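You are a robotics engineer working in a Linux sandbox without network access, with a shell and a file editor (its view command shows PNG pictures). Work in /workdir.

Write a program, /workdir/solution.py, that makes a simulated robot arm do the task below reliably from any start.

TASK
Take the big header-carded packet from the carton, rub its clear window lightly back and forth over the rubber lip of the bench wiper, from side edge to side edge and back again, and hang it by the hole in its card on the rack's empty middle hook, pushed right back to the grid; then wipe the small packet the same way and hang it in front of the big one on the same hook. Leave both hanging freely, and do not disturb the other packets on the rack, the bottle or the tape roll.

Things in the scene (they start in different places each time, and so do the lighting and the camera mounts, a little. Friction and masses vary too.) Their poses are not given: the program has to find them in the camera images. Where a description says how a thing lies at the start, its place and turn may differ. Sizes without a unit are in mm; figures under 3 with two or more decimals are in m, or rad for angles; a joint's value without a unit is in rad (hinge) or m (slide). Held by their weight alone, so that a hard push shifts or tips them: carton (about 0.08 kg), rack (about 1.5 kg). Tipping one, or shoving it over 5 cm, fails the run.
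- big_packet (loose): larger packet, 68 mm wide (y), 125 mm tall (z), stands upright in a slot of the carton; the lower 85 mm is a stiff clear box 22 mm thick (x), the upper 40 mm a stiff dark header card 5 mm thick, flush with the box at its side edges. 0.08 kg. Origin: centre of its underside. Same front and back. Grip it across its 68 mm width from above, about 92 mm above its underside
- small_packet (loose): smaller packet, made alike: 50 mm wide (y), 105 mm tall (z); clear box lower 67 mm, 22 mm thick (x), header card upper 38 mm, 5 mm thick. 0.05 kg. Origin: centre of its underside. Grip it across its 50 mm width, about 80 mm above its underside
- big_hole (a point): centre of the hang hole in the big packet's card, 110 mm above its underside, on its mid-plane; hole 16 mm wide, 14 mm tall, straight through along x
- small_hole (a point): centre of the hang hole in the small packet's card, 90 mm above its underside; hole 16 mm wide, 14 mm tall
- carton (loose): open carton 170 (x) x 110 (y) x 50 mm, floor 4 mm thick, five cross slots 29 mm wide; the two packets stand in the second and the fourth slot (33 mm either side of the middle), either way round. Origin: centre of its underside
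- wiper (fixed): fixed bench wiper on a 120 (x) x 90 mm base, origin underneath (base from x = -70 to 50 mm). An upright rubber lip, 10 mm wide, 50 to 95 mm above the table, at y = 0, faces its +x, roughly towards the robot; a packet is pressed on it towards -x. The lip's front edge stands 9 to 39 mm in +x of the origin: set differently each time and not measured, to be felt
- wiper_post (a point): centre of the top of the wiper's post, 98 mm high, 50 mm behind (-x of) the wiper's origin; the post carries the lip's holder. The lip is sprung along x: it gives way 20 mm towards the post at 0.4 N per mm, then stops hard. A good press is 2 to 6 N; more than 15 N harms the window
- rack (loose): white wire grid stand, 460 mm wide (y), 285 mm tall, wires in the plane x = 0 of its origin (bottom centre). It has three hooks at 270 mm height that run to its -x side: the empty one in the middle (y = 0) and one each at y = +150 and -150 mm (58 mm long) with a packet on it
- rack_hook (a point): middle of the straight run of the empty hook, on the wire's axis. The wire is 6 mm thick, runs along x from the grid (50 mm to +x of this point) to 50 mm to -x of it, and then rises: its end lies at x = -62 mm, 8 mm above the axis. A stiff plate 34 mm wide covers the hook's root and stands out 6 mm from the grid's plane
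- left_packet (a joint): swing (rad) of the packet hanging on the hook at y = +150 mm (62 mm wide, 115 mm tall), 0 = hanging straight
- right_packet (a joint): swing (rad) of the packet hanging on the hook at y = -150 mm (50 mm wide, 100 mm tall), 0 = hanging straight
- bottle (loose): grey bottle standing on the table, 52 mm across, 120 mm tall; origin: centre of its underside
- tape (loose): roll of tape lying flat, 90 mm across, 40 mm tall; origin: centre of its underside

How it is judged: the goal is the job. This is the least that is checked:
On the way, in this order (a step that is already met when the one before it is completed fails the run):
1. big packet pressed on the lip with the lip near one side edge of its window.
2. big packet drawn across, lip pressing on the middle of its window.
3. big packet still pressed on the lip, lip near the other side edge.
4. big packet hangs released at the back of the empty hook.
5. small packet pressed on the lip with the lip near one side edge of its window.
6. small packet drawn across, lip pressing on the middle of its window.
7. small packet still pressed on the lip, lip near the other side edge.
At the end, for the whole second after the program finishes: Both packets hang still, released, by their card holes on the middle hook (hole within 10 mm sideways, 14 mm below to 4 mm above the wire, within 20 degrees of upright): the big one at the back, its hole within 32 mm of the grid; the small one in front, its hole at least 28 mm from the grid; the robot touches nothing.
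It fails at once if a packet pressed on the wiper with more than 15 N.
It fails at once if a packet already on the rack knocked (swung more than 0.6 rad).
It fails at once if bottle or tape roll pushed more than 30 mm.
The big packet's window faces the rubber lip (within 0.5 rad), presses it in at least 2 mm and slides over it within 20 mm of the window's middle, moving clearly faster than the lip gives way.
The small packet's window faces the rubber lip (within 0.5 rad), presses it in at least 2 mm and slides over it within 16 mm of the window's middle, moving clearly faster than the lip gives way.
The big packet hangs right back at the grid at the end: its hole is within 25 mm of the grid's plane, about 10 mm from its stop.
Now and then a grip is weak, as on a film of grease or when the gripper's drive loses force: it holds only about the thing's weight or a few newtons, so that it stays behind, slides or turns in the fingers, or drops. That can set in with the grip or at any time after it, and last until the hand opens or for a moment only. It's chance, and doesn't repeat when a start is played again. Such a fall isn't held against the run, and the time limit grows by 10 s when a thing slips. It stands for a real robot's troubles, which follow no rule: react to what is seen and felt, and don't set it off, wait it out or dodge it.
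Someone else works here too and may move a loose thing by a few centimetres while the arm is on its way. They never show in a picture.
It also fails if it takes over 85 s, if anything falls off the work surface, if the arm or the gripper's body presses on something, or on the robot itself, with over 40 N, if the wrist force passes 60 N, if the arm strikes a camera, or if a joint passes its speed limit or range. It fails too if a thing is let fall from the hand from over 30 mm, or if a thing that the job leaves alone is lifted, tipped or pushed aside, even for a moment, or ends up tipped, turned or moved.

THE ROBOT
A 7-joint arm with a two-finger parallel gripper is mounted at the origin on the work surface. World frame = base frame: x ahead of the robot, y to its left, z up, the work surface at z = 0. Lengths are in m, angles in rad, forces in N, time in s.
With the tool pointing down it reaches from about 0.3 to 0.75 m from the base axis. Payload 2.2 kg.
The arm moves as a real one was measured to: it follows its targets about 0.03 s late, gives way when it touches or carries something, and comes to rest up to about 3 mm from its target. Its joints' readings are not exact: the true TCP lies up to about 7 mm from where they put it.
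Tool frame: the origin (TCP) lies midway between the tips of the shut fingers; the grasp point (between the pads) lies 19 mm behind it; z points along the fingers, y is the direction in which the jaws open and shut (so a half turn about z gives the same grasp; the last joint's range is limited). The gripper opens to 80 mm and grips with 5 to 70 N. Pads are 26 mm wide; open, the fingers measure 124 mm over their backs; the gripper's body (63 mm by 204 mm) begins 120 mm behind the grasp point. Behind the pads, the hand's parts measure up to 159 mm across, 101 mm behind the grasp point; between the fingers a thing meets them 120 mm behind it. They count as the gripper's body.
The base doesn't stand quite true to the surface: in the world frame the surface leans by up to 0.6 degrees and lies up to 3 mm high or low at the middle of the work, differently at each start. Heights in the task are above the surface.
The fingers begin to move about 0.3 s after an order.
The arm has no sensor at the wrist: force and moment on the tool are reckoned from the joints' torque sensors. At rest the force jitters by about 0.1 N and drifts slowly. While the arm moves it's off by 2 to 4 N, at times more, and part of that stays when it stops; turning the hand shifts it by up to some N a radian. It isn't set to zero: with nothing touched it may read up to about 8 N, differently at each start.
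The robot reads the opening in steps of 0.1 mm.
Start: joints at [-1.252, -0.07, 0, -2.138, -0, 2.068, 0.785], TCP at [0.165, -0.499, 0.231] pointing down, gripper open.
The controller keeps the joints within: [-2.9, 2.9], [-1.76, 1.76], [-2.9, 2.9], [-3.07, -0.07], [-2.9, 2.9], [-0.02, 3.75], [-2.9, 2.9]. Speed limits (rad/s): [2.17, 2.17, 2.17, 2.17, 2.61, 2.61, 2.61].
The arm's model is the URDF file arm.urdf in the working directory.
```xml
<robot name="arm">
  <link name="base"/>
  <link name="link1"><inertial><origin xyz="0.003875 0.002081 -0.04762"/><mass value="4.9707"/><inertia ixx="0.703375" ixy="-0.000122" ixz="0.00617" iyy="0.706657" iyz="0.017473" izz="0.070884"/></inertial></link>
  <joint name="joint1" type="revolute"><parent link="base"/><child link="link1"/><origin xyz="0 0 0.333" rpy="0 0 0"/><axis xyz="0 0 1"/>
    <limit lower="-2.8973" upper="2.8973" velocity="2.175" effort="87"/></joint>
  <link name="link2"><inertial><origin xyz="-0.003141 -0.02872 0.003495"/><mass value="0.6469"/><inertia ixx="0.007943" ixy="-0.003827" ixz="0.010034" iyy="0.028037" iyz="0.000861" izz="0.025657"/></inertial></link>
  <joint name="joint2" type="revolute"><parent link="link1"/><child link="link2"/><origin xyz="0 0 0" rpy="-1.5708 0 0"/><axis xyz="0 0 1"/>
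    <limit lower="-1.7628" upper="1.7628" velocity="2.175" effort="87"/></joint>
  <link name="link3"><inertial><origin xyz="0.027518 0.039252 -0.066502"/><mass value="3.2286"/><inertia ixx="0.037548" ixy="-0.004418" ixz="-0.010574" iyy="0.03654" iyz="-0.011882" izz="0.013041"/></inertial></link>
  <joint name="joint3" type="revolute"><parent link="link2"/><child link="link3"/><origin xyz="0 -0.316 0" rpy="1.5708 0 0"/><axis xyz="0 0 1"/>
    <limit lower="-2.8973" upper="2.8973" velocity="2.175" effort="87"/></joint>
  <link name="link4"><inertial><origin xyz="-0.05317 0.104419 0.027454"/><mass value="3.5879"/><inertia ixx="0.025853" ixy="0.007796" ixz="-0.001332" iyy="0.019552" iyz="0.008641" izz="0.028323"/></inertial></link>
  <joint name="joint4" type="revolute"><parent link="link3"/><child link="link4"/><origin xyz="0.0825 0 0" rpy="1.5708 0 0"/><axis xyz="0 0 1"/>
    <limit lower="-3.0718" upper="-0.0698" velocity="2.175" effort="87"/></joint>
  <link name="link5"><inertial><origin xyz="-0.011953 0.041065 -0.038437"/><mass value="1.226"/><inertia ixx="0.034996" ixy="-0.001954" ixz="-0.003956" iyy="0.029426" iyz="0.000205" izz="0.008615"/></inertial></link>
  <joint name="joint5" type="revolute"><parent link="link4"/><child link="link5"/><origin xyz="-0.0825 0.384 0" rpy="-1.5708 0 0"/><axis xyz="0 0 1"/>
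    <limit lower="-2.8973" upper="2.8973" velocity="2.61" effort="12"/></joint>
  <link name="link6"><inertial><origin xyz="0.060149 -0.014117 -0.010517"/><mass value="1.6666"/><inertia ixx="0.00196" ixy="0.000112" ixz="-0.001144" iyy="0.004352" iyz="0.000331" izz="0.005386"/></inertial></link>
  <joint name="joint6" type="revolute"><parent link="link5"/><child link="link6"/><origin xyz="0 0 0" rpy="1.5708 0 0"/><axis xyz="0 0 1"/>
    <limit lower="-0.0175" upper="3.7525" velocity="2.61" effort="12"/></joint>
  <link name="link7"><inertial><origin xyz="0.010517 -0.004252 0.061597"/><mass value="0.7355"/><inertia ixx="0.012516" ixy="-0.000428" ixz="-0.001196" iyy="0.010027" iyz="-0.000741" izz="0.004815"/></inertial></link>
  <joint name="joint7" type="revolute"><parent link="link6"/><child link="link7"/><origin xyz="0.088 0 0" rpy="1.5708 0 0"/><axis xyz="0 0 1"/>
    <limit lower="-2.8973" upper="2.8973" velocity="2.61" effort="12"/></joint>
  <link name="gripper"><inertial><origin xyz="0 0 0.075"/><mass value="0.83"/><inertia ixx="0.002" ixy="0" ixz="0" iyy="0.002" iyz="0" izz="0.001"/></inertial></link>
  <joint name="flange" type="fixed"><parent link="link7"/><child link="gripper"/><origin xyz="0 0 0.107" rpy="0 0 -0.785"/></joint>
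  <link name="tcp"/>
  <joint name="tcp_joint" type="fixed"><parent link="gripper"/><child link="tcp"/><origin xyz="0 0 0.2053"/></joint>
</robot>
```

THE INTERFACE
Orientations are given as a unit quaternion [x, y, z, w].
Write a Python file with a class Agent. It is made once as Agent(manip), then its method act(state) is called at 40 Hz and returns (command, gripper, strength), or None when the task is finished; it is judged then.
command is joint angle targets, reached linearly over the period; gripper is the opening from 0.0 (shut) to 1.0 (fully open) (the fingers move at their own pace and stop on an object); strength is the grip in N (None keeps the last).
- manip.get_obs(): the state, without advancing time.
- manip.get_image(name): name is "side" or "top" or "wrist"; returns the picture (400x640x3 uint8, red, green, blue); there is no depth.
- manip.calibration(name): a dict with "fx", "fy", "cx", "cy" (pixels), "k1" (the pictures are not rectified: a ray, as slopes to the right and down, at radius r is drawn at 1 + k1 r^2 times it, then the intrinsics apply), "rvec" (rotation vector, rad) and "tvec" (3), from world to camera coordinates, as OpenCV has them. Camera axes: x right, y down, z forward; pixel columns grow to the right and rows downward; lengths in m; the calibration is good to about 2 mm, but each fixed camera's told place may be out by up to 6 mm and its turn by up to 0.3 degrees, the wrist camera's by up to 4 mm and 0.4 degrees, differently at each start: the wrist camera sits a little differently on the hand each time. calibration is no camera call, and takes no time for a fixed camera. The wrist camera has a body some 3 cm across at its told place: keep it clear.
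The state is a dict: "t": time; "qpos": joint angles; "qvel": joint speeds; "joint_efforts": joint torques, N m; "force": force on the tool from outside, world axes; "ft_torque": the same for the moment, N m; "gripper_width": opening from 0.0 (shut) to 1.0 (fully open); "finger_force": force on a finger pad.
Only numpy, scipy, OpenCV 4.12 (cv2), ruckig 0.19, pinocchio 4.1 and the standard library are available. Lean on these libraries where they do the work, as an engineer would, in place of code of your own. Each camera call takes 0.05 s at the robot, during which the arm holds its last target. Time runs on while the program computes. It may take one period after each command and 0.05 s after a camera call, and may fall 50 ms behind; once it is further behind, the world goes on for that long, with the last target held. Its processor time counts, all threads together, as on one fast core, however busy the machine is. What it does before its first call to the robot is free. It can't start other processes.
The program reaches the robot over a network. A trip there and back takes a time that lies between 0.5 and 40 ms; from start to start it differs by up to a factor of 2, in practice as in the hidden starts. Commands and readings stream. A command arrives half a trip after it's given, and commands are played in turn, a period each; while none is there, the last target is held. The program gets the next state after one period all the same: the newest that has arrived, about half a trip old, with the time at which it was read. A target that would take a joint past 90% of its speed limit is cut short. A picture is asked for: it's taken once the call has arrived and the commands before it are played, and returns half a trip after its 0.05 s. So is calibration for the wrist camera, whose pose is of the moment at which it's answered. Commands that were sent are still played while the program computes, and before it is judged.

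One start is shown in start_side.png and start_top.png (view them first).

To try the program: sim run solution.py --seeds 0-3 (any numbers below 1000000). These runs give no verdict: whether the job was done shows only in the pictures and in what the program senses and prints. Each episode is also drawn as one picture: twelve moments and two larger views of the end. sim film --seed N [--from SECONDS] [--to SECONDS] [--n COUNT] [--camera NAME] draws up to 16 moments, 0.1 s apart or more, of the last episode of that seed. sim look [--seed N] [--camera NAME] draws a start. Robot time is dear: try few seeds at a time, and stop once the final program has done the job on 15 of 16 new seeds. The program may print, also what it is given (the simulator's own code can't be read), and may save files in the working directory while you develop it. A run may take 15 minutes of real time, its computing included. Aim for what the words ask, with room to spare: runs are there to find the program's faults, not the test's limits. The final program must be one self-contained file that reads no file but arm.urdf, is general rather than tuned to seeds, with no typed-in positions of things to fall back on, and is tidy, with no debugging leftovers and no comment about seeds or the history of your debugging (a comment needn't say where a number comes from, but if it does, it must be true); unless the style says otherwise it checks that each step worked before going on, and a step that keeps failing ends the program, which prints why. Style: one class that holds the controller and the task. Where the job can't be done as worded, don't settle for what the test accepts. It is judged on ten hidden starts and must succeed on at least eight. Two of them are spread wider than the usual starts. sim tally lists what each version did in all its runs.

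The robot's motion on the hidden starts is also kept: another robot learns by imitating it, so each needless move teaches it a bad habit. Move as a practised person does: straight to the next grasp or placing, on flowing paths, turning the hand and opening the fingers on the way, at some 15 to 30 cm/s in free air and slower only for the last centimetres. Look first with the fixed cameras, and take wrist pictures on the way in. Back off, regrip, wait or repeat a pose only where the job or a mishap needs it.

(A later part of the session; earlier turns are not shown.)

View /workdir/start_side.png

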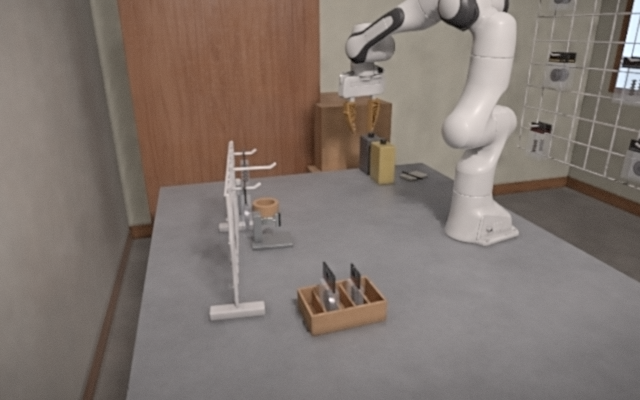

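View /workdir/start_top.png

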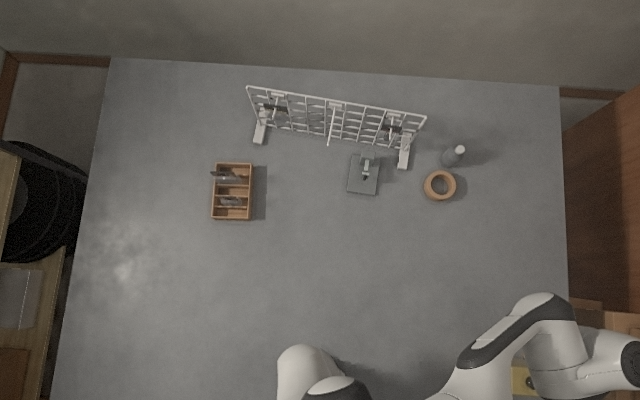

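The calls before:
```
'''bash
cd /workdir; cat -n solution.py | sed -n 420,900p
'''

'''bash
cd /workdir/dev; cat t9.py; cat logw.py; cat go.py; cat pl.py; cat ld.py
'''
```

```text
   420	    for z in (0.014, 0.04, 0.064):
   421	        grey, grid = overhead(ink, near + (0, 0, z), (0.55, 0.7), 0.0025)
   422	        matches.append(match(grey, grid, card, (52, 52), np.arange(0, 2 * np.pi, 0.2), cv2.TM_CCOEFF_NORMED))
   423	    T, score = best(matches)
   424	    shape = model(rectangle(foot, top, -y, y, 0, -1) + 2 * rectangle(-7, 7, -8, 8, 0, 1), 5)
   425	    return at(fit(view, shape, T, (5, 5, 12, 30, 30, 100), (6, 4, 2, 2))[0], z=-2.5), score
   426	
   427	
   428	def grasp(packet, lean):
   429	    """An upright packet's frame in the tool's when the hand leans back by lean. The pads are set back so
   430	    that their tips stand out little more than the packet's box."""
   431	    back = 19 * np.sin(lean) + 13 * np.cos(lean) - 13.5
   432	    tool = at(at(np.eye(4), -back, 0, packet.grip - packet.hole, -lean), z=-19) @ frame(roll=np.pi)
   433	    return np.linalg.inv(tool)
   434	
   435	
   436	class Agent:
   437	    """The task is a generator that yields one joint target per period. Its steps return whether they worked.
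   438	
   439	    All moves steer the frame self.hold, fixed in the tool: the packet as it is, or is about to be, gripped.
   440	    A step leaves its way out in self.way_out, so that the next step's move flows on from it.
   441	    """
   442	
   443	    def __init__(self, manip):
   444	        self.manip = manip
   445	        self.arm = pin.buildModelFromUrdf("arm.urdf")
   446	        self.data = self.arm.createData()
   447	        self.tcp = self.arm.getFrameId("tcp")
   448	        self.forces = deque(maxlen=30)
   449	        self.lag, self.trim, self.drag = 2.5, np.zeros(7), np.zeros(7)
   450	        self.opening, self.carrying, self.way_out = 1.0, False, []
   451	        self.script = self.job()
   452	
   453	    def act(self, state):
   454	        self.state = state
   455	        self.forces.append(state["force"])
   456	        if self.carrying and state["finger_force"] < 0.7 * STRENGTH:
   457	            self.doubtful = True
   458	        try:
   459	            return next(self.script), self.opening, STRENGTH
   460	        except StopIteration:
   461	            return None
   462	        except RuntimeError as reason:
   463	            print(f"Stopped: {reason}.")
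   464	            return None
   465	
   466	    # ------------------------------------------------------------ controller
   467	
   468	    def forward(self, q):
   469	        pin.framesForwardKinematics(self.arm, self.data, q)
   470	        return self.data.oMf[self.tcp].homogeneous.copy()
   471	
   472	    def inverse(self, T, q):
   473	        """Joint angles near q for a tool pose. Joint 3 stays put, which keeps the elbow up."""
   474	        q, free = q.copy(), [0, 1, 3, 4, 5, 6]
   475	        for _ in range(3):
   476	            now = self.forward(q)
   477	            error = np.r_[T[:3, 3] - now[:3, 3], pin.log3(T[:3, :3] @ now[:3, :3].T)]
   478	            J = pin.computeFrameJacobian(self.arm, self.data, q, self.tcp, pin.LOCAL_WORLD_ALIGNED)[:, free]
   479	            q[free] += np.linalg.solve(J.T @ J + 1e-5 * np.eye(6), J.T @ error)
   480	        return np.clip(q, self.arm.lowerPositionLimit + 0.03, self.arm.upperPositionLimit - 0.03)
   481	
   482	    def command(self, q):
   483	        """The target that brings the joints to q: friction is fed forward, and what error remains after
   484	        the lag (in periods, learnt on the way) is integrated out while the arm is slow."""
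   485	        k = int(self.lag)
   486	        step = self.sent[k] - self.sent[k + 1]
   487	        error = self.sent[k] - (self.lag - k) * step - self.state["qpos"]
   488	        self.lag = np.clip(self.lag + 0.05 * error @ step / (step @ step + 2e-4), 0.5, 5.0)
   489	        self.trim = np.clip(self.trim + 0.07 * error / (1 + step @ step / 0.015 ** 2), -0.01, 0.01)
   490	        self.drag += 0.5 * (FRICTION * np.tanh((q - self.q) / 4e-4) - self.drag)
   491	        self.sent.appendleft(q)
   492	        self.q = q
   493	        return q + self.trim + self.drag
   494	
   495	    def here(self):
   496	        return self.forward(self.q) @ self.hold
   497	
   498	    def width(self):
   499	        return self.state["gripper_width"] * STROKE
   500	
   501	    def dropped(self):
   502	        return self.carrying and self.width() < self.packet.width - 12
   503	
   504	    def force(self, periods):
   505	        return np.mean(list(self.forces)[-periods:], axis=0)
   506	
   507	    def touch(self, limit):
   508	        """A guard that trips when the force on the tool has changed by limit from what it is now."""
   509	        free = self.force(30)
   510	        return lambda: np.linalg.norm(self.force(5) - free) > limit
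   511	
   512	    def move(self, legs, blend=0.6, guard=lambda: False, shut=False):
   513	        """Follow legs of (pose, speed), rounded off over blend seconds. If the guard trips or the packet
   514	        drops, brake and return False. With shut, the fingers close on arrival."""
   515	        points = np.array([coordinates(T) for T in [self.here()] + [T for T, _ in legs]])
   516	        steps = np.diff(points, axis=0)
   517	        spans = np.maximum(np.linalg.norm(steps[:, :3], axis=1) / [speed for _, speed in legs],
   518	                           np.linalg.norm(steps[:, 3:] * (1, 1.6, 1), axis=1))
   519	        times = np.r_[0, np.cumsum(spans + 1e-6)]
   520	        window = np.hanning(round(blend / PERIOD) + 2)[1:-1]
   521	        clock = np.arange(1 - len(window), times[-1] / PERIOD + len(window)) * PERIOD
   522	        path = np.transpose([np.convolve(np.interp(clock, times, p), window / window.sum(), "valid") for p in points.T])
   523	        steps, unhold = np.diff(path, axis=0, append=path[-1:]), np.linalg.inv(self.hold)
   524	        k, end, rate, clear = 0.0, len(path) - 1, 1.0, True
   525	        while k < end and rate > 0:
   526	            clear = clear and not self.dropped() and not guard()
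   527	            if not clear:
   528	                rate = max(0.0, rate - 1.5 * PERIOD ** 2 / max(np.linalg.norm(steps[int(k)] * (1, 1, 1, 0.3, 0.3, 0.3)), 1e-6))
   529	            elif shut and (end - k) * PERIOD < 0.3:
   530	                self.opening = 0.0
   531	            k = min(k + rate, end)
   532	            p = path[int(k)] + k % 1 * steps[int(k)]
   533	            goal = self.inverse(frame(p[:3], *p[3:]) @ unhold, self.q)
   534	            periods = int(np.max(np.abs(goal - self.q) / (0.75 * PERIOD * self.arm.velocityLimit))) + 1
   535	            for q in np.linspace(self.q, goal, periods + 1)[1:]:
   536	                yield self.command(q)
   537	        return clear
   538	
   539	    def leave_by(self, legs):
   540	        self.way_out = [(T @ np.linalg.inv(self.hold), speed) for T, speed in legs]
   541	
   542	    def travel(self, goal, *then):
   543	        """Take the way out, then cross to goal round the arm's own base and in front of the rack's hooks."""
   544	        legs, self.way_out = [(T @ self.hold, speed) for T, speed in self.way_out], []
   545	        start = coordinates(legs[-1][0] if legs else self.here())
   546	        for p in np.linspace(start, coordinates(goal), 13)[1:-1]:
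   547	            p[:2] *= max(1, min(0.38, np.hypot(*goal[:2, 3])) / np.hypot(*p[:2]))
   548	            x, y, z = apply(np.linalg.inv(self.rack), p[:3])
   549	            x = min(x, np.interp(abs(y), (0.1, 0.16, 0.24, 0.38), (-0.175, -0.14, -0.14, 0.05)))
   550	            legs.append((frame(apply(self.rack, (x, y, z)), *p[3:]), 0.28))
   551	        return (yield from self.move(legs + [(goal, 0.28), *then], 0.65))
   552	
   553	    def wait(self, seconds, until=lambda: False):
   554	        for _ in range(round(seconds / PERIOD)):
   555	            if until():
   556	                break
   557	            yield self.command(self.q)
   558	
   559	    def look(self):
   560	        yield from self.wait(0.05)
   561	        image = self.manip.get_image("wrist")
   562	        self.state = self.manip.get_obs()
   563	        self.sent.extendleft([self.q] * 3)
   564	        return make_view(image, self.lens, self.forward(self.state["qpos"]) @ self.mount)
   565	
   566	    def close(self):
   567	        """Let the fingers finish closing; True if they have the packet between them."""
   568	        yield from self.wait(1.3, lambda: self.state["finger_force"] > 10)
   569	        yield from self.wait(0.05)
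   570	        self.carrying = -12 < self.width() - self.packet.width < 4
   571	        return self.carrying
   572	
   573	    def release(self):
   574	        self.opening, self.carrying = 1.0, False
   575	        yield from self.wait(1.5, lambda: self.width() > self.packet.width + 9)
   576	
   577	    # ------------------------------------------------------------ the job
   578	
   579	    def job(self):
   580	        self.survey()
   581	        for self.packet in (BIG, SMALL):
   582	            self.last_seen, self.wiped = self.carton, False
   583	            for _ in range(5):
   584	                if (yield from self.handle_packet()):
   585	                    break
   586	                yield from self.recover()
   587	            else:
   588	                raise RuntimeError(f"the {self.packet.name} packet could not be wiped and hung in five tries")
   589	        yield from self.move([(T @ self.hold, speed) for T, speed in self.way_out[:1]])
   590	        print("Both packets are wiped and hung.")
   591	
   592	    def survey(self):
   593	        """Find the things from the top camera, and the wrist camera's true place from its view of the fingers."""
   594	        self.q = self.state["qpos"].copy()
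   595	        self.sent = deque([self.q] * 8, maxlen=8)
   596	        self.top = make_view(self.manip.get_image("top"), self.manip.calibration("top"))
   597	        self.lens = self.manip.calibration("wrist")
   598	        wrist = make_view(self.manip.get_image("wrist"), self.lens)
   599	        wrist.pose = np.linalg.inv(self.forward(self.q)) @ wrist.pose
   600	        fingers, share = fit(tinted(wrist, 0.06), OPEN_FINGERS, np.eye(4), (2,) * 6, (12, 6, 3, 2))
   601	        self.mount = np.linalg.inv(fingers) @ wrist.pose if share > 0.4 else wrist.pose
   602	        self.rack, rack_score = find_rack(self.top)
   603	        self.carton, carton_score = find_carton(self.top)
   604	        self.lip, lip_score = find_lip(self.top, self.rack, self.carton)
   605	        for name, score in (("rack", rack_score), ("carton", carton_score), ("wiper", lip_score)):
   606	            if score < 0.25:
   607	                raise RuntimeError(f"the top camera does not show the {name}")
   608	
   609	    def handle_packet(self):
   610	        """Fetch the packet from wherever it is, and do what is left of its part of the job."""
   611	        self.hold = grasp(self.packet, self.choose_lean())
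   612	        if self.on_hook(self.last_seen):
   613	            T = yield from self.look_on_hook()
   614	            if T is not None:
   615	                return self.hangs_well(T) or ((yield from self.grip(T)) and (yield from self.thread())
   616	                                              and (yield from self.let_hang()))
   617	        T = None
   618	        if (np.abs(offset(self.carton, self.last_seen)[:2]) < (95, 70)).all():
   619	            T = yield from self.look_in_carton()
   620	        self.doubtful = T is None
   621	        if T is None:
   622	            T = yield from self.look_on_table()
   623	        if T is None or not (yield from self.grip(T)):
   624	            return False
   625	        self.leave_by([(at(self.here(), z=130), 0.22)])
   626	        self.wiped = self.wiped or (yield from self.wipe())
   627	        return self.wiped and (yield from self.hang())
   628	
   629	    def choose_lean(self):
   630	        """The least lean that keeps the hand and its camera clear of the hooks at the carton and the wiper."""
   631	        poses = ([self.wiping(side, -12) for side in (-1, 0, 1)]
   632	                 + [at(self.carton, x, 0, 4 + self.packet.hole) for x in (-33, 33)])
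   633	        for lean in (0.26, 0.43, 0.52, 0.61):
   634	            rack = np.vstack([apply(grasp(self.packet, lean) @ np.linalg.inv(T) @ self.rack, RACK_TOP.at) for T in poses])
   635	            body = np.linalg.norm(np.maximum(np.abs(rack - (0, 0, -0.19)) - (0.032, 0.102, 0.07), 0), axis=1)
   636	            camera = np.linalg.norm(rack - self.mount[:3, 3], axis=1)
   637	            if body.min() > 0.02 and camera.min() > 0.03:
   638	                break
   639	        return lean
   640	
   641	    def look_in_carton(self):
   642	        packet = self.packet
   643	        x = -60 if packet is BIG else 33 * self.small_slot - 35
   644	        yield from self.travel(at(level(self.carton), x, -8, 120 + packet.hole))
   645	        view = yield from self.look()
   646	        carton, share = spot_carton(view, self.carton)
   647	        if share < 0.35:
   648	            return None
   649	        untouched = self.last_seen is self.carton
   650	        self.carton, ink = carton, inked(view)
   651	        if packet is BIG:
   652	            slots = {slot: spot_in_slot(ink, BIG, carton, slot) for slot in (-1, 1)}
   653	            self.small_slot = min(slots, key=lambda slot: slots[slot][1])
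   654	            T, score = slots[-self.small_slot]
   655	        else:
   656	            T, score = spot_in_slot(ink, SMALL, carton, self.small_slot)
   657	        if untouched:
   658	            return T
   659	        T, score = best(spot_in_slot(ink, packet, carton, slot) for slot in range(-2, 3))
   660	        return T if score > 0.09 else None
   661	
   662	    def grip(self, T):
   663	        """Grip the upright packet at T from above."""
   664	        self.last_seen = T
   665	        legs = [(at(T, -12, 0, 75), 0.22), (at(T, z=12), 0.18), (T, 0.08)]
   666	        if not ((yield from self.move(legs, 0.5, self.touch(8), shut=True)) and (yield from self.close())):
   667	            return False
   668	        x, _, z = offset(self.forward(self.state["qpos"]) @ self.hold, T)
   669	        self.hold = self.first_hold = at(self.hold, x, 0, z)
   670	        return True
   671	
   672	    def check_hold(self, view):
   673	        """Follow what the packet has slid or turned in the fingers; False if that is too much to go on with."""
   674	        expected = view.pose @ np.linalg.inv(self.mount) @ self.first_hold
   675	        (x, _, z), score = spot_held(view, self.packet, expected, self.first_hold, self.width())
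   676	        if score < 0.1:
   677	            return False
   678	        # The picture gives the height less well than a firm grip from the carton does.
   679	        z *= 1.0 if abs(z) > 6 else 0.7 if self.doubtful else 0.0
   680	        top, lever = self.packet.height - self.packet.hole, max(35 + z, 20)
   681	        turn = np.arctan((x - np.clip(x, -1.2, 1.2)) / lever)
   682	        self.hold = at(at(self.first_hold, x, 0, top + z, turn), z=-top)
   683	        return abs(turn) < 0.14 and abs(z) < 12
   684	
   685	    def wiping(self, side, gap, lift=0):
   686	        """The packet facing the lip across gap mm, with the lip at one side edge of its window (side = +-1)."""
   687	        packet = self.packet
   688	        return at(self.lip, 11 + gap, side * (packet.width / 2 - 4.5),
   689	                  76 + packet.hole - packet.box / 2 + lift) @ frame(yaw=np.pi)
   690	
   691	    def wipe(self):
   692	        """Press the window on the lip at one side edge, draw it across to the other and back."""
   693	        side = np.sign(offset(self.lip, self.last_seen)[1]) or 1
   694	        self.lip = level(self.lip, self.carton[2, 3])
   695	        if not (yield from self.travel(self.wiping(side, 60, 90), (self.wiping(side, 50, 35), 0.2))):
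   696	            return False
   697	        view = yield from self.look()
   698	        self.lip, score = spot_lip(ahead(view), self.lip)
   699	        if score < 0.25:
   700	            raise RuntimeError("the wrist camera does not show the wiper's lip")
   701	        if not self.check_hold(view):
   702	            self.leave_by([(self.wiping(side, 60, 90), 0.2)])
   703	            return False
   704	        free = self.force(30)
   705	
   706	        def felt(periods=8):
   707	            return (self.force(periods) - free) @ self.lip[:3, 0]
   708	
   709	        def corrected(depth, press):
   710	            """The lip was seen to a mm or two; go by feel where the press is clearly off."""
   711	            return np.clip(depth + (abs(PRESS - press) > 1.4) * 0.7 * (PRESS - press) / LIP_RATE, 5, 15.5)
   712	
   713	        depth = 1 + PRESS / LIP_RATE
   714	        good = yield from self.move([(self.wiping(side, 8), 0.15), (self.wiping(side, -depth), 0.04)], 0.5,
   715	                                    lambda: felt(3) > 9)
   716	        if good and corrected(depth, felt(4)) != depth:
   717	            depth = corrected(depth, felt(4))
   718	            good = yield from self.move([(self.wiping(side, -depth), 0.04)], 0.25, lambda: felt(3) > 9)
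   719	        for end in (-side, side):
   720	            good = good and (yield from self.move([(self.wiping(end, -depth), 0.09)], 0.45, lambda: not 0.8 < felt() < 9))
   721	            good = good and felt(30) > 1.7
   722	            depth = corrected(depth, felt(30))
   723	        side = offset(self.lip, self.here())[1] / (self.packet.width / 2 - 4.5)
   724	        self.leave_by([(self.wiping(side, 25), 0.15), (self.wiping(side, 45, 90), 0.25)])
   725	        return good
   726	
   727	    def before_hook(self):
   728	        return at(level(self.rack), -170, 0, 293)
   729	
   730	    def hang(self):
   731	        """Bring the packet before the hook, place the hook exactly, thread the packet on and let it go."""
   732	        self.rack = level(self.rack, self.carton[2, 3] + 0.004) if self.packet is BIG else self.rack
   733	        if not (yield from self.travel(self.before_hook())):
   734	            return False
   735	        self.aim, misses = np.zeros(2), 0
   736	        for _ in range(5):
   737	            view = yield from self.look()
   738	            rack, share = spot_rack(ahead(view), level(self.rack))
   739	            if not self.check_hold(view):
   740	                return False
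   741	            if share < 0.45:
   742	                yield from self.move([(at(self.here(), -10, 0, 30), 0.15)])
   743	                continue
   744	            self.rack = rack
   745	            if np.hypot(*offset(self.before_hook(), self.here())[:2]) < 22:
   746	                if (yield from self.thread()):
   747	                    return (yield from self.let_hang())
   748	                misses += 1
   749	                if self.dropped() or misses == 2:
   750	                    return False
   751	            legs, self.way_out = [(T @ self.hold, speed) for T, speed in self.way_out], []
   752	            if not (yield from self.move(legs + [(self.before_hook(), 0.15)], 0.45)):
   753	                return False
   754	        raise RuntimeError("the wrist camera does not show the rack's hook")
   755	
   756	    def thread(self):
   757	        """Run the hole down the hook's raised end, the card tipped forward to suit it, and along the wire."""
   758	        hang = self.packet.hang
   759	        course = [(-126, 282, 0.17, 0.12), (-112, 277.5, 0.17, 0.04), (-100, 270, 0.17, 0.04), (-92, 269.5, 0.17, 0.06),
   760	                  (-hang - 8, 269, 0, 0.1), (-hang, 267.5, 0, 0.04)]
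   761	        wire_frame = at(self.rack, 0, self.aim[0], self.aim[1] - HOOK_SEEN_HIGH)
   762	        course = [(x, (at(wire_frame, x, 0, z, pitch), speed)) for x, z, pitch, speed in course]
   763	        free, touch = self.force(30), self.touch(4.2)
   764	
   765	        def reached():
   766	            return offset(self.rack, self.here())[0]
   767	
   768	        legs = [leg for x, leg in course[:-1] if x > reached()] + [course[-1][1]]
   769	        clear = yield from self.move(legs, 0.45, lambda: reached() > -122 and touch())
   770	        self.leave_by([leg for x, leg in course[::-1] if x < reached() - 1])
   771	        if not clear:
   772	            push = (self.force(5) - free) @ self.rack[:3, 1:3]
   773	            self.aim = self.aim + 2.5 * np.sign(push) * (np.abs(push) > 1.5)
   774	        return not self.dropped() and (clear or reached() > -hang - 5)
   775	
   776	    def let_hang(self):
   777	        """Let go if the card has kept its place in the fingers, and so is on the wire; then see how it hangs."""
   778	        if not self.check_hold((yield from self.look())):
   779	            return False
   780	        self.last_seen = self.here()
   781	        yield from self.release()
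   782	        self.leave_hook()
   783	        distance = -offset(self.rack, self.last_seen)[0]
   784	        T, score = spot_on_hook((yield from self.look()), self.packet, self.rack, max(8, distance - 12), distance + 12)
   785	        return score > 0.1 and self.hangs_well(T)
   786	
   787	    def leave_hook(self):
   788	        x = offset(self.rack, self.here())[0]
   789	        self.leave_by([(at(self.rack, x - 35, 0, 325), 0.18), (at(self.rack, min(x - 40, -140), 0, 335), 0.25)])
   790	
   791	    def on_hook(self, T):
   792	        x, y, z = offset(self.rack, T)
   793	        return x > -125 and abs(y) < 30 and z > 230
   794	
   795	    def hangs_well(self, T):
   796	        near, far = self.packet.hang_range
   797	        return near < -offset(self.rack, T)[0] < far
   798	
   799	    # ------------------------------------------------------------ mishaps
   800	
   801	    def recover(self):
   802	        """End up with an empty, open hand, and the packet's whereabouts in self.last_seen."""
   803	        if self.carrying and not self.dropped():
   804	            print(f"{self.state['t']:.1f} s: setting the {self.packet.name} packet down to grip it afresh.")
   805	            yield from self.set_down()
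   806	        if self.carrying:
   807	            print(f"{self.state['t']:.1f} s: the {self.packet.name} packet slipped out of the fingers.")
   808	            self.last_seen = self.here()
   809	        if self.opening < 1 or not self.way_out:
   810	            yield from self.release()
   811	            if self.on_hook(self.here()):
   812	                self.leave_hook()
   813	            else:
   814	                here = self.here()
   815	                self.leave_by([(frame(here[:3, 3] + (0, 0, max(0.21 - here[2, 3], 0)), *coordinates(here)[3:]), 0.2)])
   816	
   817	    def free_spot(self, reach):
   818	        """A bare place on the table, heading outwards, and the side (+-1) on which reach mm are bare too."""
   819	        step = 0.005
   820	        grey, grid = overhead(self.top, (0.4, 0, 0.02), (0.6, 1.4), step)
   821	        bare = cv2.morphologyEx(grey, cv2.MORPH_GRADIENT, np.ones((3, 3))) < 20
   822	        room = cv2.distanceTransform(bare.astype(np.uint8), cv2.DIST_L2, 3) * step
   823	        choices = []
   824	        for radius in (380, 410, 440):
   825	            for turn in sweep(0.7, 0.1):
   826	                spot = at(frame(yaw=turn), radius)
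   827	                for side in (-1, 1):
   828	                    points = apply(spot, np.linspace((0, 0, 0), (0, side * reach * MM, 0), 7))
   829	                    cells = np.clip(((points - grid[0, 0]) / step).astype(int)[:, :2], 0, np.array(room.shape) - 1)
   830	                    score = min(room[tuple(cells.T)].min(), 0.1, -offset(self.rack, spot)[0] * MM - 0.12)
   831	                    choices.append(((level(spot, self.carton[2, 3]), side),
   832	                                    score - 0.05 * np.linalg.norm((spot - self.here())[:2, 3])))
   833	        return best(choices)[0]
   834	
   835	    def set_down(self):
   836	        """Stand the held packet on the table."""
   837	        standing = at(self.free_spot(0)[0], z=self.packet.hole)
   838	        if not (yield from self.travel(at(standing, z=125), (at(standing, z=45), 0.2))):
   839	            return
   840	        self.check_hold((yield from self.look()))
   841	        yield from self.move([(at(standing, z=15), 0.1), (at(standing, z=-5), 0.03)], 0.4, self.touch(4))
   842	        self.last_seen = self.here()
   843	        yield from self.release()
   844	
   845	    def look_on_hook(self):
   846	        yield from self.move([(at(level(self.rack), -120, 0, 340), 0.2)] if not self.way_out else
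   847	                             [(self.way_out[0][0] @ self.hold, 0.2), (at(level(self.rack), -120, 0, 340), 0.2)])
   848	        self.way_out = []
   849	        T, score = spot_on_hook((yield from self.look()), self.packet, self.rack, 8, 108)
   850	        return T if score > 0.15 else None
   851	
   852	    def look_on_table(self):
   853	        """The packet standing on the table where it was last seen; if it lies about there, stand it up first."""
   854	        packet, table = self.packet, self.carton[2, 3]
   855	        place = level(self.last_seen, table)
   856	        for vantage in (at(place, -50, 0, 250), at(frame(place[:3, 3], bearing(place)), -90, 0, 340)):
   857	            vantage = at(vantage, min(0, -140 - offset(self.rack, vantage)[0]))
   858	            yield from self.travel(vantage)
   859	            view = yield from self.look()
   860	            poses = level_poses(at(place, z=packet.hole), sweep(24, 1.2), sweep(15, 1.5), sweep(0.2, 0.05))
   861	            T, score = spot_upright(inked(view), packet, poses, height_spread=3)
   862	            if score > 0.3:
   863	                return T
   864	            T, score = spot_lying(view, packet, place[:3, 3])
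   865	            if score > 0.6:
   866	                yield from self.stand_up(T)
   867	                return None
   868	        raise RuntimeError(f"the {packet.name} packet is nowhere to be seen")
   869	
   870	    def stand_up(self, lying):
   871	        """Grip a lying packet by the top of its box, turn it upright and stand it on a bare place."""
   872	        packet, hand = self.packet, frame(roll=np.pi)
   873	        # The camera goes on the card's side, and so ends up on top, unless the last joint cannot turn that far.
   874	        flip = not -1.8 < coordinates(lying)[3] - bearing(lying) < 3.35
   875	        tool = at(at(lying, packet.box - packet.hole - 10, 0, -3, 0.35 if flip else 0.2)) @ frame(yaw=np.pi * flip)
   876	        self.hold, self.last_seen = hand, level(lying)
   877	        yield from self.travel(at(tool, z=190), (at(tool, z=90), 0.2))
   878	        legs = [(at(tool, z=15), 0.15), (tool, 0.05)]
   879	        if not ((yield from self.move(legs, 0.4, self.touch(8), shut=True)) and (yield from self.close())):
   880	            return
   881	        upright = np.linalg.inv(self.here()) @ lying @ frame(pitch=np.pi / 2) @ frame(yaw=np.pi)
   882	        spot, side = self.free_spot(300)
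   883	        standing = at(spot, z=packet.hole) @ frame(yaw=side * np.pi / 2)
   884	        goal = standing @ np.linalg.inv(upright)
   885	        self.leave_by([(at(tool, z=190), 0.22)])
   886	        above = frame(goal[:3, 3] + (0, 0, 0.15), heading(goal))
   887	        near = [(frame(goal[:3, 3] + (0, 0, z), *coordinates(goal)[3:]), speed)
   888	                for z, speed in ((0.11, 0.2), (0.025, 0.2), (-0.008, 0.03))]
   889	        if not (yield from self.travel(above, *near[:2])):
   890	            return
   891	        yield from self.move(near[2:], 0.3, self.touch(4))
   892	        self.last_seen = standing
   893	        yield from self.release()
   894	        self.leave_by([(at(self.here(), z=50), 0.15), (frame(at(self.here(), z=50)[:3, 3] + (0, 0, 0.1), *coordinates(goal)[3:]), 0.2)])
```

```text
from off import *
import solution as S,ld
for k in (0,8,13):
 d=ld.D[k]
 for dyaw in np.arange(0,6.28,.7):
  class M:
    def get_image(s,n): return d[n]
    def calibration(s,n): return d[n+'_cal']
  import os;os.chdir('/workdir')
  a=Agent(M());st=dict(d['st']);a.state=st;a.forces.extend([np.zeros(3)]*30);a.survey();a.packet=BIG;a.hold=grasp(BIG,.26)
  lying=frame((.42,(.15,-.1)[k==8],.011),dyaw)
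  def sc():
    yield from a.travel(frame((.38,0,.25)))
    yield from a.stand_up(lying)
    a.hold=grasp(BIG,.26);yield from a.travel(at(level(a.last_seen,0),-50,0,250))
    print(' end err',(offset(at(level(a.last_seen,0),-50,0,250),a.here())).round(),end='')
  Q=[];worst=0;inv=a.inverse
  def inv2(T,q):
    global worst
    r=inv(T,q);worst=max(worst,np.abs(a.forward(r)-T).max());return r
  a.inverse=inv2
  for q in sc():
    st['qpos']=a.q;Q.append(a.q);st['gripper_width']=1 if a.opening else 65/80;st['finger_force']=0 if a.opening else 60
  Q=np.array(Q);print(k,round(dyaw,1),len(Q)/40,'ik %.3f'%worst,Q.min(0),Q.max(0),a.last_seen[:2,3],round(heading(a.last_seen),1))


import pickle, time as _t, zlib
_Agent = Agent
_A = []
def _wrap(name):
    f = globals()[name]
    def g(*a, **k):
        r = f(*a, **k); s = _A[0]
        if name == 'spot_held': d = r[0].round(1)
        elif name in ('spot_carton', 'spot_lip', 'spot_rack'): d = offset(a[1], r[0]).round(1)
        elif name == 'spot_on_hook': d = offset(a[2], r[0]).round(1)
        else: d = (r[0][:3, 3] * 1e3).round()
        s.notes.append('%.1f %s %s %.2f' % (s.state['t'], name[5:], d, r[1])); s.res.append((name, len(s.pics) - 1, r))
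        return r
    globals()[name] = g
for _n in ('spot_held', 'spot_carton', 'spot_lip', 'spot_rack', 'spot_on_hook', 'spot_in_slot', 'spot_lying'): _wrap(_n)
class _M:
    def __init__(s, m, a): s.m, s.a = m, a
    def get_obs(s): return s.m.get_obs()
    def calibration(s, n):
        c = s.m.calibration(n); s.a.cals[n] = c; return c
    def get_image(s, n):
        im = s.m.get_image(n); a = s.a
        a.pics.append(dict(cam=n, im=im, st=s.m.get_obs(), **{k: np.copy(getattr(a, k)) for k in ('mount', 'hold', 'first_hold', 'rack', 'carton', 'lip', 'last_seen') if hasattr(a, k)}))
        return im
class Agent(_Agent):
    def __init__(s, m):
        s.pics, s.log, s.cals, s.notes, s.res = [], [], {}, [], []; _A[:] = [s]
        super().__init__(_M(m, s))
    def choose_lean(s):
        r = super().choose_lean(); s.notes.append('\n%s lean %.2f' % (s.packet.name, r)); return r
    def wipe(s):
        n = len(s.log); r = yield from super().wipe()
        F = np.array([l[0]['force'] for l in s.log[n:]]) @ s.lip[:3, 0]
        s.notes.append('wipe %s %.1f N depth %.1f' % (r, F[-80:].mean() - F[:60].mean(), 11 - offset(s.lip, s.here())[0])); return r
    def thread(s):
        n = len(s.log); f = s.force(30); r = yield from super().thread()
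        F = np.array([l[0]['force'] for l in s.log[n:]]) - f; F = np.array([np.convolve(c, np.ones(5) / 5, 'valid') for c in F.T]).T[15:]
        s.notes.append('thread %s %s' % (r, F[np.argmax(np.linalg.norm(F, axis=1))].round(1) if len(F) else '')); return r
    def act(s, st):
        try: r = super().act(st)
        except Exception:
            import traceback; print(traceback.format_exc()); r = None
        if r is None or st['t'] > 83:
            tag = '%08x' % zlib.crc32(s.cals['top']['rvec'].tobytes() + str(_t.time_ns()).encode()); print('TAG', tag); print(' | '.join(s.notes).replace('  ', ' '))
            print('weak', [round(l[0]['t'], 1) for l, k in zip(s.log[1:], s.log) if l[3] == 0 and l[0]['finger_force'] < 45 <= k[0]['finger_force']])
            pickle.dump(dict(pics=s.pics, log=s.log, cals=s.cals, res=s.res), open('data/r_%s.pkl' % tag, 'wb')); return None
        s.log.append((st, np.copy(r[0]), s.q.copy(), r[1], s.hold.copy(), s.lip.copy(), s.rack.copy()))
        return r
import subprocess,sys,re,os
os.chdir('/workdir');open('dev/run.py','w').write(open('solution.py').read()+open('dev/logw.py').read()+(open(sys.argv[2]).read() if len(sys.argv)>2 else ''))
o=subprocess.run(['sim','run','dev/run.py','--seeds',sys.argv[1]],capture_output=True,text=True);o=o.stdout+o.stderr
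seed=None
for l in o.splitlines():
    m=re.match(r'seed (\d+):',l)
    if m: seed=m[1]
    m=re.search(r'TAG (\w+)',l)
    if m: os.rename('data/r_%s.pkl'%m[1],'data/run%s.pkl'%seed)
    else: print(l)
from ld import *
import sys
r=run(int(sys.argv[1]));L=r['log']
if len(sys.argv)>2: L=[l for l in L if float(sys.argv[2])<=l[0]['t']<=float(sys.argv[3])]
t=np.array([l[0]['t'] for l in L]);X=np.array([fk(l[0]['qpos'])@l[4] for l in L])[:,:3,3];C=np.array([fk(l[2])@l[4] for l in L])[:,:3,3]
v=np.array([np.linalg.norm(pin.computeFrameJacobian(MD,DD,l[0]['qpos'],MD.getFrameId('tcp'),pin.LOCAL_WORLD_ALIGNED)[:3]@l[0]['qvel']) for l in L])
plot('z',t,[('x',X),('err mm',np.clip(1e3*(X-np.r_[C[:3],C[:-3]]),-5,5)),('trim',[1e3*(l[1]-l[2]) for l in L]),('F',[l[0]['force'] for l in L]),('v',v),('w, ff',[[l[0]['gripper_width']*80,l[0]['finger_force']] for l in L])],H=230)
import pickle,glob,cv2,numpy as np
D=[pickle.load(open(f,'rb')) for f in sorted(glob.glob('/workdir/data/s_*.pkl'))]
def save(n,im): cv2.imwrite('/workdir/pics/'+n+'.png',im[...,::-1])
def tile(ims,c):
    ims=list(ims)
    while len(ims)%c: ims.append(np.zeros_like(ims[0]))
    return np.vstack([np.hstack(ims[i:i+c]) for i in range(0,len(ims),c)])
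def proj(k,P):
    R=cv2.Rodrigues(np.asarray(k['rvec']))[0];c=P@R.T+k['tvec'];n=c[...,:2]/c[...,2:]
    n=n*(1+k['k1']*(n**2).sum(-1,keepdims=True));return n*[k['fx'],k['fy']]+[k['cx'],k['cy']]
def ortho(im,k,z,xr,yr,s):
    X,Y=np.meshgrid(np.arange(xr[1],xr[0],-s),np.arange(yr[1],yr[0],-s),indexing='ij')
    return cv2.remap(im,proj(k,np.stack([X,Y,X*0+z],-1)).astype('f4'),None,cv2.INTER_CUBIC)
def zoom(im,k): return cv2.resize(im,None,fx=k,fy=k,interpolation=cv2.INTER_CUBIC)
import pinocchio as pin
MD=pin.buildModelFromUrdf('/workdir/arm.urdf');DD=MD.createData()
def fk(q):
    pin.framesForwardKinematics(MD,DD,np.asarray(q));return DD.oMf[MD.getFrameId('tcp')].homogeneous.copy()
def plot(name,t,groups,W=1800,H=260):
    out=[]
    for lab,Y in groups:
        Y=np.asarray(Y).reshape(len(t),-1);im=np.full((H,W,3),255,'u1');lo,hi=np.nanmin(Y),np.nanmax(Y)+1e-9
        fx=lambda v:(v-t[0])/(t[-1]-t[0])*(W-60)+55; fy=lambda v:H-15-(v-lo)/(hi-lo)*(H-30)
        st=10**np.floor(np.log10((hi-lo)/2));st*=1 if (hi-lo)/st<9 else 2
        for v in np.arange(np.ceil(lo/st)*st,hi,st):
            cv2.line(im,(50,int(fy(v))),(W,int(fy(v))),(220,)*3);cv2.putText(im,'%.3g'%round(v,6),(0,int(fy(v))),0,.4,(0,0,0))
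        for v in np.arange(np.ceil(t[0]),t[-1],1):
            cv2.line(im,(int(fx(v)),0),(int(fx(v)),H),(220,)*3);cv2.putText(im,'%d'%v,(int(fx(v)),H-2),0,.4,(0,0,0))
        for y,c in zip(Y.T,[(220,0,0),(0,160,0),(0,0,255),(0,0,0),(200,0,200),(0,180,180),(200,150,0)]):
            cv2.polylines(im,[np.c_[fx(t),fy(y)].astype('i4')],0,c,1,16)
        cv2.putText(im,lab,(60,14),0,.5,(0,0,0));out.append(im)
    save(name,np.vstack(out))
def draw(view,items,k=1,crop=None):
    import solution as vis
    im=zoom(np.clip(view.rgb,0,255).astype('u1'),k)
    for shape,T in items:
        p,a,n,w,seen=vis.imaged(view,shape,T)
        for pp,aa,nn,ww in zip(p[seen],a[seen],n[seen],w[seen]):
            for s in (1,-1):
                f=lambda v:tuple((((v+s*ww*nn+.5)*k-.5)*16).astype(int).tolist())
                cv2.line(im,f(pp-.5*aa),f(pp+.5*aa),(0,255,0),1,16,4)
    if crop is not None:
        c,h=crop;im=cv2.getRectSubPix(im,(2*h*k,2*h*k),(float(c[0]*k),float(c[1]*k)))
    return im
def run(n): return pickle.load(open('/workdir/data/run%d.pkl'%n,'rb'))
```

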